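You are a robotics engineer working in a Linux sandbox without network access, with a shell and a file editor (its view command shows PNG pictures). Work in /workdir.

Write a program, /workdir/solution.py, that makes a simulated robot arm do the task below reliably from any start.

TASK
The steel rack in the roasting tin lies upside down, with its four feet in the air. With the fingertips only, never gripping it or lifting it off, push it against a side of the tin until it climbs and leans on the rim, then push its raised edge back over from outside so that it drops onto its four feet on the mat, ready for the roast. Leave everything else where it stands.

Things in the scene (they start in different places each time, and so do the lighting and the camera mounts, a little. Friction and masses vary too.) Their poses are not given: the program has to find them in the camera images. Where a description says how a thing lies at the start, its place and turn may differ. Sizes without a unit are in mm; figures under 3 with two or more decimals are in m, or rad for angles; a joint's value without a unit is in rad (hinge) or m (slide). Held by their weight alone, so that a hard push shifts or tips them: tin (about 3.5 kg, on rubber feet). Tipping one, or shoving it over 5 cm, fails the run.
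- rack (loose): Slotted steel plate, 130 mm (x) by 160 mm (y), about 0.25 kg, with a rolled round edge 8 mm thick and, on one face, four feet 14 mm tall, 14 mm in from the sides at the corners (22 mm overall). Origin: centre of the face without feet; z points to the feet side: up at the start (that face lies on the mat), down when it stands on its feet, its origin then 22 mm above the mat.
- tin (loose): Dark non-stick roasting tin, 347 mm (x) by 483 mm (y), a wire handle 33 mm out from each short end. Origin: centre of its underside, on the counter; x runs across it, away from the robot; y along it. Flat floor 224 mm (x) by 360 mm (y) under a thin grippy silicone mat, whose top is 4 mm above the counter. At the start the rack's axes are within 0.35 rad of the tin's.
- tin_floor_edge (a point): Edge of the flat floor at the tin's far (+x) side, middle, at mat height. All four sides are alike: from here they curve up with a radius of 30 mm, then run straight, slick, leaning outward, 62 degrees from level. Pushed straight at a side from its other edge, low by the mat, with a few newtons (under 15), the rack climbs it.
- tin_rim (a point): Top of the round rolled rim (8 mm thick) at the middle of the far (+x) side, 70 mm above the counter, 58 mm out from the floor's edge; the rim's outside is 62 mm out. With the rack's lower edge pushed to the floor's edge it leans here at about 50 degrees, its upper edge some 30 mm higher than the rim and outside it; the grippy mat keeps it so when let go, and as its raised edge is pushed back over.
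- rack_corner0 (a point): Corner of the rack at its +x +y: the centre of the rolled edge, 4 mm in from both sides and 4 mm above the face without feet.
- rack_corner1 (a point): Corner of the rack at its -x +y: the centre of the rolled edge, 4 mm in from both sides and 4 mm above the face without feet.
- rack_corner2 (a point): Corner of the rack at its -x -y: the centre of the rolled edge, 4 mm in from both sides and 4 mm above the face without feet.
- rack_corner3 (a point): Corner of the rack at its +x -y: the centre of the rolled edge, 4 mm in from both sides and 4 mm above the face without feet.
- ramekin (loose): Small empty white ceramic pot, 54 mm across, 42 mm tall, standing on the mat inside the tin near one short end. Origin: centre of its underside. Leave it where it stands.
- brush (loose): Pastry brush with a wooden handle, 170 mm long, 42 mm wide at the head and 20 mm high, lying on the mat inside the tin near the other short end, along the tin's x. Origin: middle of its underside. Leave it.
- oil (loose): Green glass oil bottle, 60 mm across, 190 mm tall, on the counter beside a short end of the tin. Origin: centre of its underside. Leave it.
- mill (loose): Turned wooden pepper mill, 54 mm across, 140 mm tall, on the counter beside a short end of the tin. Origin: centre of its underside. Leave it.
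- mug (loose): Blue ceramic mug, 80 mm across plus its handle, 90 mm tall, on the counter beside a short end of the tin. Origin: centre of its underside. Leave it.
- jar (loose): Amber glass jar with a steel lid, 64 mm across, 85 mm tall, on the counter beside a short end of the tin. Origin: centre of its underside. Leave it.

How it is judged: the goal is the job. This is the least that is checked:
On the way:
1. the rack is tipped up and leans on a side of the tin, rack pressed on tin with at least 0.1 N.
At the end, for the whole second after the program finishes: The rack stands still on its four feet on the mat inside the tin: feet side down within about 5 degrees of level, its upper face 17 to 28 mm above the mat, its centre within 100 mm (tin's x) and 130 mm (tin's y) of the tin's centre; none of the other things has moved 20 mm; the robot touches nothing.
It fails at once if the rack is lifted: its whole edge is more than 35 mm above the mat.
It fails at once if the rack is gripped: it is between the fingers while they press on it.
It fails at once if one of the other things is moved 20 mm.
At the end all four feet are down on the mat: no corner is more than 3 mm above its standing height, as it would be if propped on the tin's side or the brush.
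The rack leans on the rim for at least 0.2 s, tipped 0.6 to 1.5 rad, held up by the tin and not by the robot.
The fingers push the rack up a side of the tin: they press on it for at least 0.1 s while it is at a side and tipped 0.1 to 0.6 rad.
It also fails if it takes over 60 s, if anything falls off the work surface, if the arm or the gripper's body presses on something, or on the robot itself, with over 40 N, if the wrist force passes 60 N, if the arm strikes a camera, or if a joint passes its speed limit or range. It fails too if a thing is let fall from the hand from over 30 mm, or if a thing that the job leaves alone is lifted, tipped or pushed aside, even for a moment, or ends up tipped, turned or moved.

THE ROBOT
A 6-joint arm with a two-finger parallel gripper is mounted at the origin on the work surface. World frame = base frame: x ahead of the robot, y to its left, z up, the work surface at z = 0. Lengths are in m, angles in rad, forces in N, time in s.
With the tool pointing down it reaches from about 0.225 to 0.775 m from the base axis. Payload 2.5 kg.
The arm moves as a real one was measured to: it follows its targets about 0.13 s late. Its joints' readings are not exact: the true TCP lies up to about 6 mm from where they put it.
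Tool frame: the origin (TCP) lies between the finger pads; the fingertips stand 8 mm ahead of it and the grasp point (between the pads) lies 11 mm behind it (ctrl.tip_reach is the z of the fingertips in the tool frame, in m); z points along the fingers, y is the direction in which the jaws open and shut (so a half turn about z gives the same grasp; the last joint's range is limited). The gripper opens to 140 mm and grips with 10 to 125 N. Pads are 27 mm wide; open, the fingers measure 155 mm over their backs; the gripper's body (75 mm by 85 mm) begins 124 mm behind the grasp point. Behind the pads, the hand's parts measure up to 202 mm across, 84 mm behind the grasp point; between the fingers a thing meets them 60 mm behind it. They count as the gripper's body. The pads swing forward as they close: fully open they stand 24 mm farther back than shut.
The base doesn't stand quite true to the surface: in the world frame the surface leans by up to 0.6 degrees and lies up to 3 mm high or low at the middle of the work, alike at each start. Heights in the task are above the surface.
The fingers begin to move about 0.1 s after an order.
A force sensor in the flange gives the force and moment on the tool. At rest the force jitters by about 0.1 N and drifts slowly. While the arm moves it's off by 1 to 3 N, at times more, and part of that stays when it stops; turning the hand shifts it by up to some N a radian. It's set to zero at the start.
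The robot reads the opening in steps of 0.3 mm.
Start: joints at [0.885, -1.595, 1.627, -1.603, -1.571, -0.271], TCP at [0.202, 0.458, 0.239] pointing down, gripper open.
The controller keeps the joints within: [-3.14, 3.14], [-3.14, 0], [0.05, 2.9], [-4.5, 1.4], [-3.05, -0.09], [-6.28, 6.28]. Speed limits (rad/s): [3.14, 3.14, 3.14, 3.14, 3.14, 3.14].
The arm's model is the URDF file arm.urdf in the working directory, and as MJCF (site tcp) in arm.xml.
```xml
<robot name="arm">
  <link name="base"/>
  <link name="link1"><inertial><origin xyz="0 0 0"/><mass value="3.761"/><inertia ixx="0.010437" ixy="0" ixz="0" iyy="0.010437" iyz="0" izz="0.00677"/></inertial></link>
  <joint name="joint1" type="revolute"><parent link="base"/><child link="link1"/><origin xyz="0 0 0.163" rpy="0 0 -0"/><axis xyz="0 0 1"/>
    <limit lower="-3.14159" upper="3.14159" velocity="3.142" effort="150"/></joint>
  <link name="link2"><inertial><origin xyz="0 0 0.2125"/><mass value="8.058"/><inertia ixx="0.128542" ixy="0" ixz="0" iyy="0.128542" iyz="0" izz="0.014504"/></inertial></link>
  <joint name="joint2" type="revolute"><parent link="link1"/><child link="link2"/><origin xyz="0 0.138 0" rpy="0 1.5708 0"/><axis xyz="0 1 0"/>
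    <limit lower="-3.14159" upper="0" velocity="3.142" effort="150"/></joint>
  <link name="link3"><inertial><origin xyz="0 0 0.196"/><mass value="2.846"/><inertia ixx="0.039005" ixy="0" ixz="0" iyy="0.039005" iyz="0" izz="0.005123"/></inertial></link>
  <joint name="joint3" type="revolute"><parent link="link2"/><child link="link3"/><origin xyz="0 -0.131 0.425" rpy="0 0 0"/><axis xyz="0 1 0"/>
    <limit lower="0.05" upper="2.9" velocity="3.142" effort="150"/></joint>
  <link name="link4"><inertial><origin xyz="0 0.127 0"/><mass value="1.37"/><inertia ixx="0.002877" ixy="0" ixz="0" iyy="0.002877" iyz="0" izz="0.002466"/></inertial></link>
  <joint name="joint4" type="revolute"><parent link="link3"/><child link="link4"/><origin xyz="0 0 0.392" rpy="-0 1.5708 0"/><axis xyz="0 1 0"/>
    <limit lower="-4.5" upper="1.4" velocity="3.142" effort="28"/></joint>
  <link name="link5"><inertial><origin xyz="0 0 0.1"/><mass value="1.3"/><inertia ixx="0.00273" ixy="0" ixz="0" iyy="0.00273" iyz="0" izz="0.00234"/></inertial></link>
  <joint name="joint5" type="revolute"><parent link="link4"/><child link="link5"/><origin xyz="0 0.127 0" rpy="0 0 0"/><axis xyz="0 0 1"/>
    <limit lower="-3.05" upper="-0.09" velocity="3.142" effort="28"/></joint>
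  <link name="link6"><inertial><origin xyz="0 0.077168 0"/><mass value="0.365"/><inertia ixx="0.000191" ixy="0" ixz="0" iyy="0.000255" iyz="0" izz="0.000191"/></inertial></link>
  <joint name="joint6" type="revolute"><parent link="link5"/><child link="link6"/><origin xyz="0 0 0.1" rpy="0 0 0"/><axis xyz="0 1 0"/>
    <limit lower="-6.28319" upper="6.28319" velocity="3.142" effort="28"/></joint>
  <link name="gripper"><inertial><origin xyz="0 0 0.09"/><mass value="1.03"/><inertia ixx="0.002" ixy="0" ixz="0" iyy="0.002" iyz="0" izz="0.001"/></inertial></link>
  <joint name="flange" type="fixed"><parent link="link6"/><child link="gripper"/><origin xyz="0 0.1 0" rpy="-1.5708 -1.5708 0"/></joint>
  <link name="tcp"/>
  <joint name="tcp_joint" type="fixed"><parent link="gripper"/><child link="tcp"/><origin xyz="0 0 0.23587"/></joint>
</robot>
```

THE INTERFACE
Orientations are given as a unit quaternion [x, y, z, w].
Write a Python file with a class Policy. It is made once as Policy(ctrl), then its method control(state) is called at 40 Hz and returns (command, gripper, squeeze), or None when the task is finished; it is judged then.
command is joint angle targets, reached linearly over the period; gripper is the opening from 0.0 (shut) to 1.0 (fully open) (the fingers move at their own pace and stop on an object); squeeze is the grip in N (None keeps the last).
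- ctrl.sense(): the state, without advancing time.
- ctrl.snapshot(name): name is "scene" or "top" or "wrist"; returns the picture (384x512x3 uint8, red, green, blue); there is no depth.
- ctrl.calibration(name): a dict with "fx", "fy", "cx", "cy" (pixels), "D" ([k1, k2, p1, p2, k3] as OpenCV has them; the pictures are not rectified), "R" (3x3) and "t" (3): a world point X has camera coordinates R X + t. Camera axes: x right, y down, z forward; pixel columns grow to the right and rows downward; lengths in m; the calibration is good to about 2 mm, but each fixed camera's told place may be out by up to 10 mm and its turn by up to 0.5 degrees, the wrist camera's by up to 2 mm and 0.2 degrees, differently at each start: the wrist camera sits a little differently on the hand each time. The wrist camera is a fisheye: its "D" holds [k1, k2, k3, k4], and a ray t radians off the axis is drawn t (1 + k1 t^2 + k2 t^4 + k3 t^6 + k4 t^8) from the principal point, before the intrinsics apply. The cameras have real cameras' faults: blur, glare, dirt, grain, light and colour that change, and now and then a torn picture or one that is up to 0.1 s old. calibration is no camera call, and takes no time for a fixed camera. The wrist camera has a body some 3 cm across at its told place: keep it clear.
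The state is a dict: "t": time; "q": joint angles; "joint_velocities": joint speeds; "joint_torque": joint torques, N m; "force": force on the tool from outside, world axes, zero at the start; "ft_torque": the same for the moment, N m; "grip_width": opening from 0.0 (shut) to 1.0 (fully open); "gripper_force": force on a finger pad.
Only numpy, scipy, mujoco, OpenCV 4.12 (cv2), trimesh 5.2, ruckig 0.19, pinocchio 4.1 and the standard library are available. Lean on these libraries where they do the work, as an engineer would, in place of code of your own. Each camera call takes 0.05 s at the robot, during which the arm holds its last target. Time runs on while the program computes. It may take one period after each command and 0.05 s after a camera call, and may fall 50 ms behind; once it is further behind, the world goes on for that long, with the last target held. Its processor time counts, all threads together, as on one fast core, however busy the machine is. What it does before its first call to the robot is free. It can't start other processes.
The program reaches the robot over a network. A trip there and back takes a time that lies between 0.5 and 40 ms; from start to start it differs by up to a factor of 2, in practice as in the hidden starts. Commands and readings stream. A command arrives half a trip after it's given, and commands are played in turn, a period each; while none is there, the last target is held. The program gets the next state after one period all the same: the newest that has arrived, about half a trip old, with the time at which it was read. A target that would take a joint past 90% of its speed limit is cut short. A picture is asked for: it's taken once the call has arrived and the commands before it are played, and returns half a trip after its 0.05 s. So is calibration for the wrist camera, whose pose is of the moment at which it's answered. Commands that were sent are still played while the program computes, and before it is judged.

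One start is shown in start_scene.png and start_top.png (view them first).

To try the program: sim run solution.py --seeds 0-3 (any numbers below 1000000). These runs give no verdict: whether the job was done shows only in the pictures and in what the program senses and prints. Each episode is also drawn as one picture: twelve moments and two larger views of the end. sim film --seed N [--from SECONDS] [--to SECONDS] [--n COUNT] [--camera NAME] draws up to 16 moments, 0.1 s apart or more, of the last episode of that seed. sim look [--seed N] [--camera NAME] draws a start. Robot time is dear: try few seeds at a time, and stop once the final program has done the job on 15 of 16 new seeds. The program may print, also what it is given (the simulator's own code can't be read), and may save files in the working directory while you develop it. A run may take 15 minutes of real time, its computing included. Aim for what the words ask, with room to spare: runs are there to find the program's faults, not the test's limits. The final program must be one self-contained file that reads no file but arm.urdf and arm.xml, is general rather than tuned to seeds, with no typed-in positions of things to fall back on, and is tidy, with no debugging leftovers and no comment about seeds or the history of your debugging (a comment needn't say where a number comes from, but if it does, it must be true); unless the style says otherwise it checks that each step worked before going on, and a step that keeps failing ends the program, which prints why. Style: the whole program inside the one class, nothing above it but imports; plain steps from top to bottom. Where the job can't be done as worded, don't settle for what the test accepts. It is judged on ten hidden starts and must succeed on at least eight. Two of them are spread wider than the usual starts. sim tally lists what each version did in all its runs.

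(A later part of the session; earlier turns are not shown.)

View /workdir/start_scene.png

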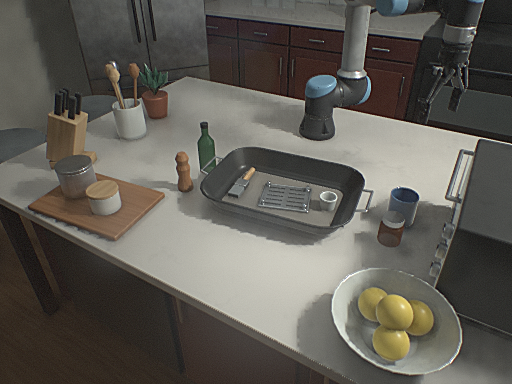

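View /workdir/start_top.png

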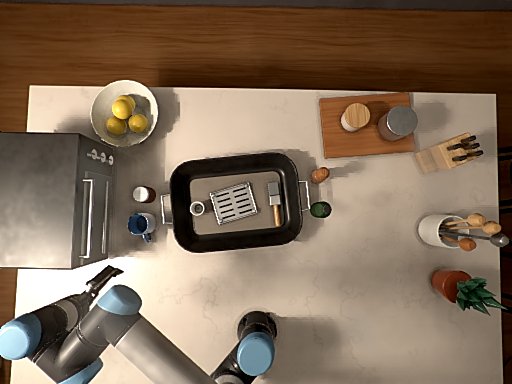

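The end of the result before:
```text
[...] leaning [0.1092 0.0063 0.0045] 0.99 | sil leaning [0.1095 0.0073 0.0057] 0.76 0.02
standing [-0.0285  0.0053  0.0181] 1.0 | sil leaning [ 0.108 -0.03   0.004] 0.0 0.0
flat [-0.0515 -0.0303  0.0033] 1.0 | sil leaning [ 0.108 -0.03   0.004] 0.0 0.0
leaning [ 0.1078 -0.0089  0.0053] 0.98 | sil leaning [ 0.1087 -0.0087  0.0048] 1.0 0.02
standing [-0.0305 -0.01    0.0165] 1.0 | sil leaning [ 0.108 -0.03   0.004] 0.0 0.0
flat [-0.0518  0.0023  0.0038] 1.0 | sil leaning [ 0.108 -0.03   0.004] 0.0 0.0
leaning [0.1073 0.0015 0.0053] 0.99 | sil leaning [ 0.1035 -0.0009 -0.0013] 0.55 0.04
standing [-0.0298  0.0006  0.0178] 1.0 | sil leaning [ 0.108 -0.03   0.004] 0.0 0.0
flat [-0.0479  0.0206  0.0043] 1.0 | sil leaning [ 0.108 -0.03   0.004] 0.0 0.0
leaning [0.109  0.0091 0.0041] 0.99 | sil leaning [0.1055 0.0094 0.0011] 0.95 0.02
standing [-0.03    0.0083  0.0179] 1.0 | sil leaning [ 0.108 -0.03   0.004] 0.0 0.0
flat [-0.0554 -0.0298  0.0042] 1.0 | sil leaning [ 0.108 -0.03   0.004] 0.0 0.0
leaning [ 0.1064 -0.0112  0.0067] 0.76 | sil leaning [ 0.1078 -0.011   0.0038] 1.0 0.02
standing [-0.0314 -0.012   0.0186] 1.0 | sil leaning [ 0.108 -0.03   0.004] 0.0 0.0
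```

```bash
cd /workdir; sim run solution.py --seeds 10-13
```

```text
seed 10: ran (33.4 s, 0.08 s of it while the program computed)
  peaks (forces smoothed over 0.04 s; joint_speed as a share of its limit): {'wrist_N': 8.62, 'joint_speed': 0.49}
  printed:
    6.2 s: the rack is flat, at [  9. -12.   4.] mm in the tin, turned 0.20 and tipped 0.02 rad.
    24.8 s: the rack is leaning, at [148. -10.  52.] mm in the tin, turned -0.00 and tipped 0.87 rad.
    31.9 s: the rack is standing, at [ 32. -11.  18.] mm in the tin, turned 0.01 and tipped 0.02 rad.
    Done: the rack stands on its feet on the mat.
seed 11: ran (33.99 s, 0.23 s of it while the program computed)
  peaks (forces smoothed over 0.04 s; joint_speed as a share of its limit): {'wrist_N': 9.72, 'joint_speed': 0.4}
  printed:
    6.3 s: the rack is flat, at [ 1. 13.  4.] mm in the tin, turned -0.22 and tipped 0.01 rad.
    25.3 s: the rack is leaning, at [150.  10.  51.] mm in the tin, turned 0.00 and tipped 0.86 rad.
    32.4 s: the rack is standing, at [33. 10. 18.] mm in the tin, turned 0.01 and tipped 0.01 rad.
    Done: the rack stands on its feet on the mat.
seed 12: ran (34.81 s, 0.23 s of it while the program computed)
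  peaks (forces smoothed over 0.04 s; joint_speed as a share of its limit): {'wrist_N': 8.16, 'joint_speed': 0.42}
  printed:
    6.5 s: the rack is flat, at [11. -3.  4.] mm in the tin, turned -0.20 and tipped 0.02 rad.
    26.2 s: the rack is leaning, at [146.   3.  53.] mm in the tin, turned -0.00 and tipped 0.88 rad.
    33.2 s: the rack is standing, at [29.  3. 18.] mm in the tin, turned -0.00 and tipped 0.02 rad.
    Done: the rack stands on its feet on the mat.
seed 13: ran (35.43 s, 0.13 s of it while the program computed)
  peaks (forces smoothed over 0.04 s; joint_speed as a share of its limit): {'wrist_N': 9.95, 'joint_speed': 0.39}
  printed:
    6.2 s: the rack is flat, at [-1. 13.  4.] mm in the tin, turned -0.30 and tipped 0.01 rad.
    26.7 s: the rack is leaning, at [148.  11.  52.] mm in the tin, turned -0.01 and tipped 0.89 rad.
    33.8 s: the rack is standing, at [34. 11. 18.] mm in the tin, turned 0.01 and tipped 0.01 rad.
    Done: the rack stands on its feet on the mat.
seed 10 drawn, picture: /workdir/pics/film_17_10.png
seed 11 drawn, picture: /workdir/pics/film_17_11.png
seed 12 drawn, picture: /workdir/pics/film_17_12.png
seed 13 drawn, picture: /workdir/pics/film_17_13.png
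4 run
```

```bash
cd /workdir; sim film --seed 12 --from 20 --to 32 --n 16 --camera scene
```

View /workdir/pics/film_17_12.png

```text
picture: /workdir/pics/part_1_12.png
```

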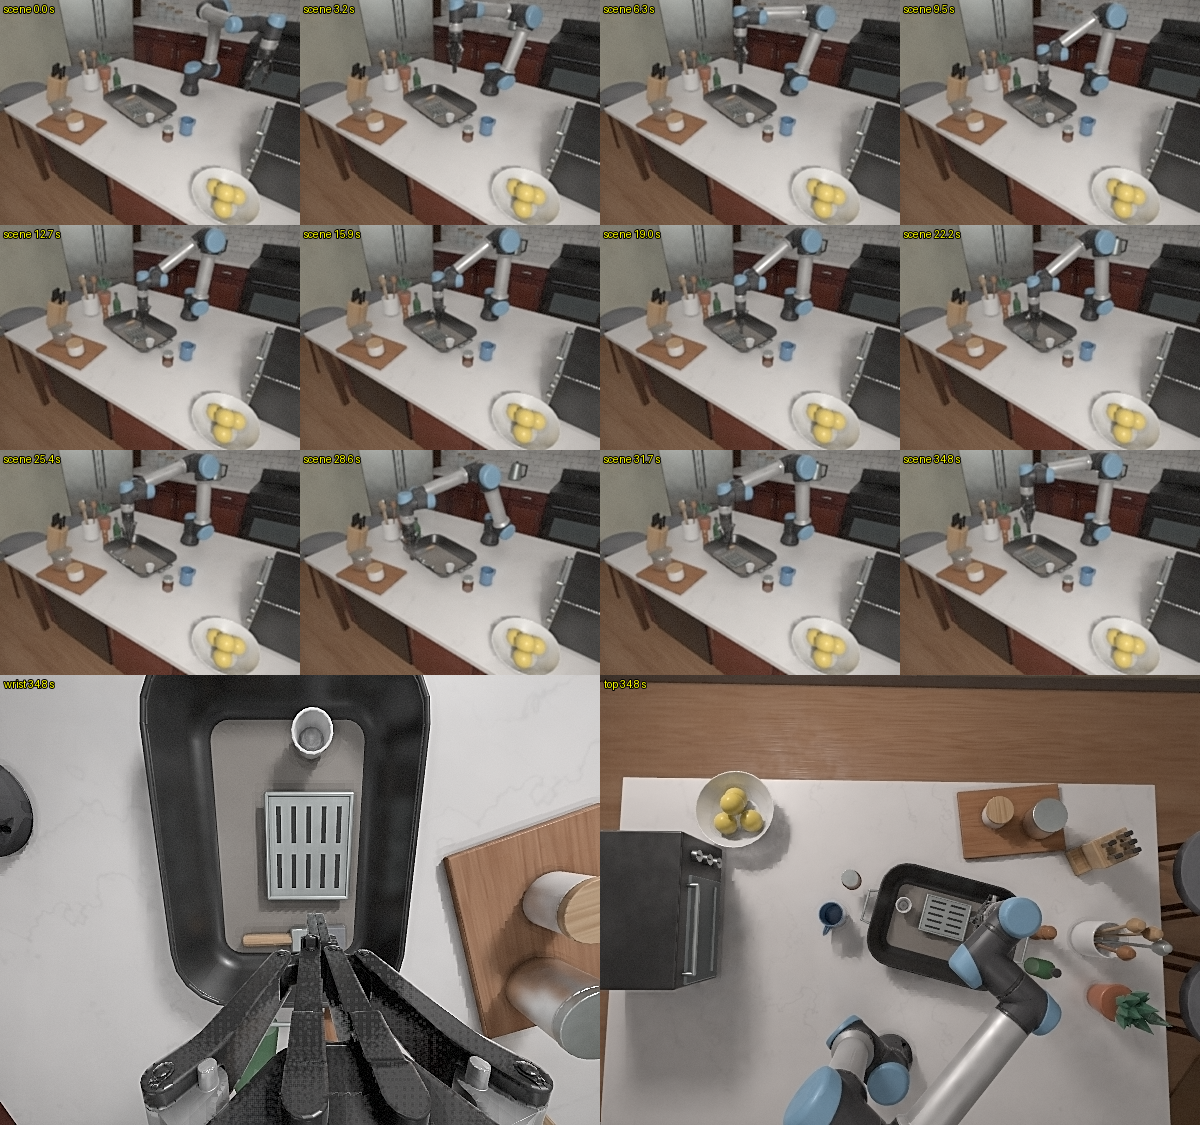

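```bash
cd /workdir; sim run solution.py --seeds 500-505 | tee dev/r1.txt | grep -v drawn; grep -c Done dev/r1.txt | grep -q 6 && sim run solution.py --seeds 506-511 | grep -v drawn
```

```text
seed 500: ran (34.28 s, 0.22 s of it while the program computed)
  peaks (forces smoothed over 0.04 s; joint_speed as a share of its limit): {'wrist_N': 13.57, 'joint_speed': 0.49}
  printed:
    6.3 s: the rack is flat, at [ 8. 10.  4.] mm in the tin, turned 0.17 and tipped 0.02 rad.
    25.6 s: the rack is leaning, at [145.   3.  51.] mm in the tin, turned -0.00 and tipped 0.89 rad.
    32.6 s: the rack is standing, at [31.  3. 19.] mm in the tin, turned 0.00 and tipped 0.02 rad.
    Done: the rack stands on its feet on the mat.
seed 501: ran (34.23 s, 0.19 s of it while the program computed)
  peaks (forces smoothed over 0.04 s; joint_speed as a share of its limit): {'wrist_N': 9.0, 'joint_speed': 0.48}
  printed:
    6.3 s: the rack is flat, at [17. 15.  4.] mm in the tin, turned 0.20 and tipped 0.01 rad.
    25.7 s: the rack is leaning, at [147.   8.  52.] mm in the tin, turned 0.00 and tipped 0.88 rad.
    32.7 s: the rack is standing, at [28.  7. 18.] mm in the tin, turned 0.00 and tipped 0.01 rad.
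    Done: the rack stands on its feet on the mat.
seed 502: ran (34.28 s, 0.19 s of it while the program computed)
  peaks (forces smoothed over 0.04 s; joint_speed as a share of its limit): {'wrist_N': 9.5, 'joint_speed': 0.47}
  printed:
    6.2 s: the rack is flat, at [  9. -13.   4.] mm in the tin, turned 0.26 and tipped 0.02 rad.
    25.6 s: the rack is leaning, at [146.  -9.  52.] mm in the tin, turned 0.00 and tipped 0.88 rad.
    32.7 s: the rack is standing, at [30. -9. 20.] mm in the tin, turned 0.01 and tipped 0.02 rad.
    Done: the rack stands on its feet on the mat.
seed 503: ran (32.6 s, 0.24 s of it while the program computed)
  peaks (forces smoothed over 0.04 s; joint_speed as a share of its limit): {'wrist_N': 10.34, 'joint_speed': 0.44}
  printed:
    6.1 s: the rack is flat, at [ 18. -11.   4.] mm in the tin, turned -0.08 and tipped 0.00 rad.
    24.0 s: the rack is leaning, at [147.  -6.  52.] mm in the tin, turned 0.00 and tipped 0.88 rad.
    31.0 s: the rack is standing, at [33. -7. 18.] mm in the tin, turned 0.01 and tipped 0.01 rad.
    Done: the rack stands on its feet on the mat.
seed 504: ran (33.97 s, 0.2 s of it while the program computed)
  peaks (forces smoothed over 0.04 s; joint_speed as a share of its limit): {'wrist_N': 9.21, 'joint_speed': 0.47}
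  printed:
    6.3 s: the rack is flat, at [18. 13.  4.] mm in the tin, turned 0.26 and tipped 0.01 rad.
    25.3 s: the rack is leaning, at [150.   2.  50.] mm in the tin, turned -0.00 and tipped 0.86 rad.
    32.4 s: the rack is standing, at [31.  2. 17.] mm in the tin, turned 0.00 and tipped 0.02 rad.
    Done: the rack stands on its feet on the mat.
seed 505: ran (35.05 s, 0.2 s of it while the program computed)
  peaks (forces smoothed over 0.04 s; joint_speed as a share of its limit): {'wrist_N': 7.99, 'joint_speed': 0.47}
  printed:
    6.2 s: the rack is flat, at [ 6. -4.  4.] mm in the tin, turned 0.29 and tipped 0.01 rad.
    26.3 s: the rack is leaning, at [145.  -4.  51.] mm in the tin, turned -0.00 and tipped 0.86 rad.
    33.4 s: the rack is standing, at [27. -4. 19.] mm in the tin, turned 0.00 and tipped 0.01 rad.
    Done: the rack stands on its feet on the mat.
6 run
seed 506: ran (34.33 s, 0.26 s of it while the program computed)
  peaks (forces smoothed over 0.04 s; joint_speed as a share of its limit): {'wrist_N': 10.18, 'joint_speed': 0.42}
  printed:
    6.2 s: the rack is flat, at [10.  1.  3.] mm in the tin, turned -0.17 and tipped 0.04 rad.
    25.6 s: the rack is leaning, at [147.   5.  51.] mm in the tin, turned -0.01 and tipped 0.89 rad.
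    32.7 s: the rack is standing, at [31.  5. 17.] mm in the tin, turned 0.00 and tipped 0.01 rad.
    Done: the rack stands on its feet on the mat.
seed 507: ran (34.42 s, 0.25 s of it while the program computed)
  peaks (forces smoothed over 0.04 s; joint_speed as a share of its limit): {'wrist_N': 9.05, 'joint_speed': 0.44}
  printed:
    6.3 s: the rack is flat, at [ -2. -12.   4.] mm in the tin, turned -0.20 and tipped 0.01 rad.
    25.8 s: the rack is leaning, at [147.  -5.  52.] mm in the tin, turned 0.00 and tipped 0.87 rad.
    32.8 s: the rack is standing, at [30. -5. 19.] mm in the tin, turned 0.00 and tipped 0.02 rad.
    Done: the rack stands on its feet on the mat.
seed 508: ran (33.33 s, 0.18 s of it while the program computed)
  peaks (forces smoothed over 0.04 s; joint_speed as a share of its limit): {'wrist_N': 10.34, 'joint_speed': 0.43}
  printed:
    6.5 s: the rack is flat, at [5. 1. 5.] mm in the tin, turned -0.05 and tipped 0.02 rad.
    24.6 s: the rack is leaning, at [150.   3.  51.] mm in the tin, turned -0.00 and tipped 0.85 rad.
    31.7 s: the rack is standing, at [30.  3. 19.] mm in the tin, turned 0.00 and tipped 0.01 rad.
    Done: the rack stands on its feet on the mat.
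seed 509: ran (34.02 s, 0.2 s of it while the program computed)
  peaks (forces smoothed over 0.04 s; joint_speed as a share of its limit): {'wrist_N': 10.34, 'joint_speed': 0.42}
  printed:
    6.3 s: the rack is flat, at [ 19. -10.   4.] mm in the tin, turned -0.17 and tipped 0.01 rad.
    25.3 s: the rack is leaning, at [146.  -5.  51.] mm in the tin, turned -0.00 and tipped 0.87 rad.
    32.4 s: the rack is standing, at [28. -5. 19.] mm in the tin, turned 0.00 and tipped 0.02 rad.
    Done: the rack stands on its feet on the mat.
seed 510: ran (34.47 s, 0.22 s of it while the program computed)
  peaks (forces smoothed over 0.04 s; joint_speed as a share of its limit): {'wrist_N': 12.01, 'joint_speed': 0.47}
  printed:
    6.3 s: the rack is flat, at [ -2. -15.   4.] mm in the tin, turned 0.23 and tipped 0.00 rad.
    25.8 s: the rack is leaning, at [144. -11.  53.] mm in the tin, turned 0.00 and tipped 0.88 rad.
    32.8 s: the rack is standing, at [ 32. -11.  19.] mm in the tin, turned 0.02 and tipped 0.01 rad.
    Done: the rack stands on its feet on the mat.
seed 511: ran (33.58 s, 0.2 s of it while the program computed)
  peaks (forces smoothed over 0.04 s; joint_speed as a share of its limit): {'wrist_N': 10.79, 'joint_speed': 0.42}
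  printed:
    6.5 s: the rack is flat, at [ 8. 12.  4.] mm in the tin, turned -0.16 and tipped 0.01 rad.
    24.9 s: the rack is leaning, at [147.  10.  51.] mm in the tin, turned -0.00 and tipped 0.88 rad.
    31.9 s: the rack is standing, at [28. 10. 18.] mm in the tin, turned 0.00 and tipped 0.02 rad.
    Done: the rack stands on its feet on the mat.
6 run
```

```bash
cd /workdir; python - <<'E'
import cv2,glob,numpy as np
fs=[glob.glob(f'pics/film_*_{s}.png')[0] for s in [10,11,12,13,*range(500,512)]]
t=[]
for f in fs:
    im=cv2.imread(f); z=lambda x,y:cv2.resize(im[y+60:y+170,x+90:x+240],(240,176))
    t.append(np.hstack([np.vstack([z(0,0),z(900,450)]),cv2.resize(im[675:1050,140:460],(260,352))]))
cv2.imwrite('pics/a.png',np.vstack([np.hstack(t[i:i+4]) for i in range(0,16,4)]))
E
sim tally; grep -n -i -E "seed|pickle|open\(" solution.py
```

View /workdir/pics/a.png

```text
version 1, dev/collect.py: 1 runs, on seeds 0; peak wrist force 1 N, highest fall 0 mm, largest shift of a thing to be left alone 0 mm
version 2, dev/collect.py: 4 runs, on seeds 1-4; peak wrist force 1 N, highest fall 0 mm, largest shift of a thing to be left alone 0 mm
version 3, solution.py: 1 runs, on seeds 0; peak wrist force 19 N, highest fall 0 mm, largest shift of a thing to be left alone 0 mm
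version 4, solution.py: 1 runs, on seeds 2; peak wrist force 19 N, highest fall 0 mm, largest shift of a thing to be left alone 0 mm
version 5, solution.py: 1 runs, on seeds 2; peak wrist force 34 N, highest fall 0 mm, largest shift of a thing to be left alone 0 mm
version 6, solution.py: 1 runs, on seeds 2; peak wrist force 11 N, highest fall 19 mm, largest shift of a thing to be left alone 0 mm
version 7, solution.py: 4 runs, on seeds 20-23; peak wrist force 13 N, highest fall 19 mm, largest shift of a thing to be left alone 0 mm
version 8, solution.py as it stands: 16 runs, on seeds 10-13,500-511; peak wrist force 14 N, highest fall 18 mm, largest shift of a thing to be left alone 0 mm
```

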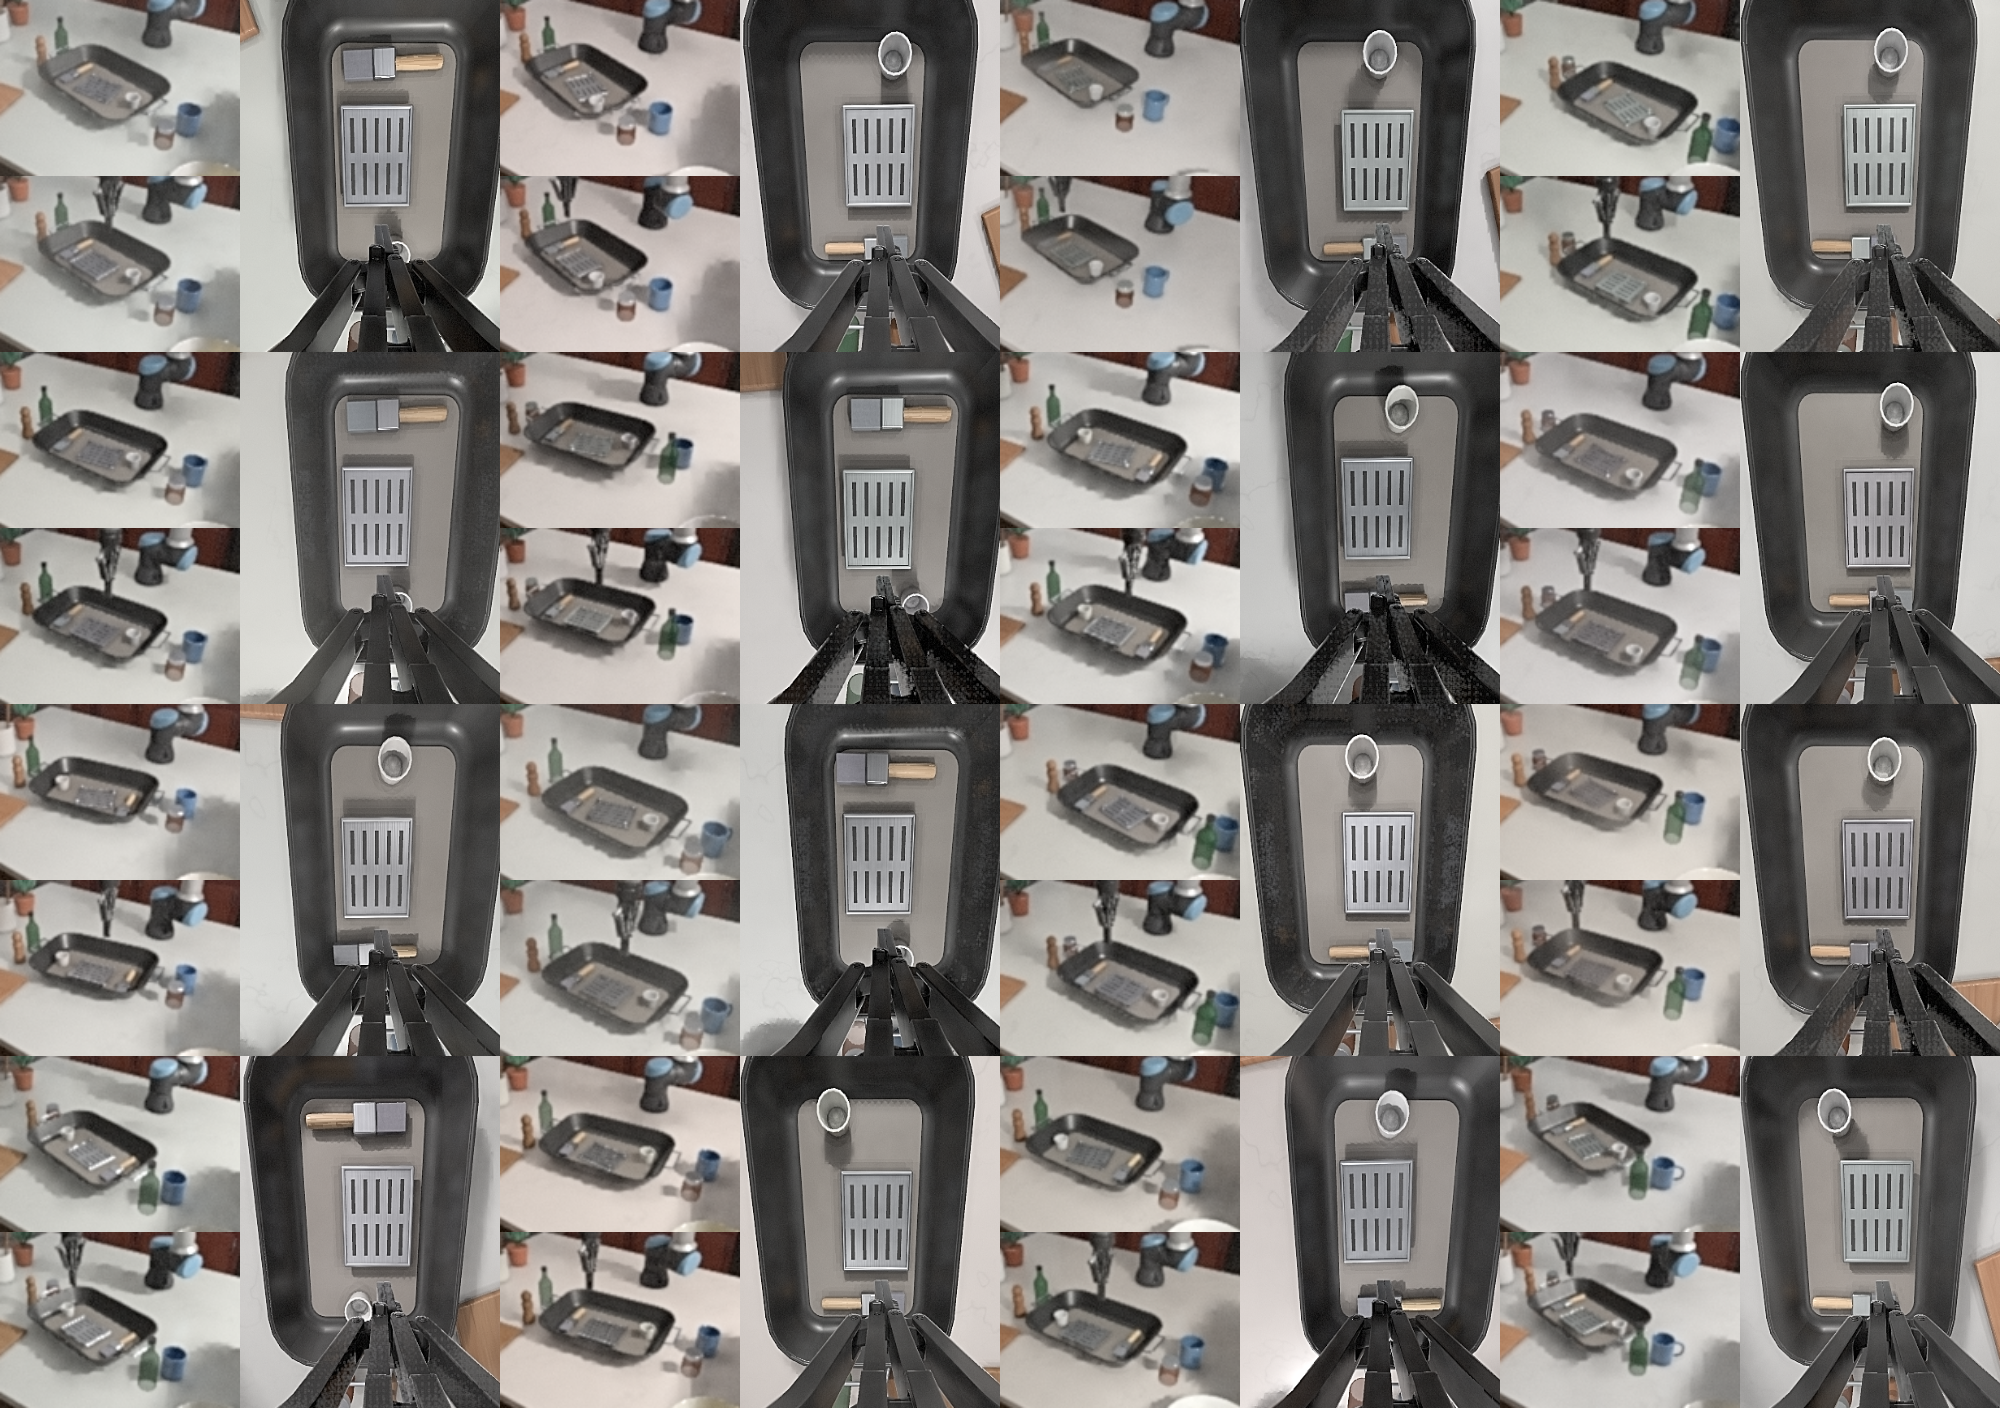

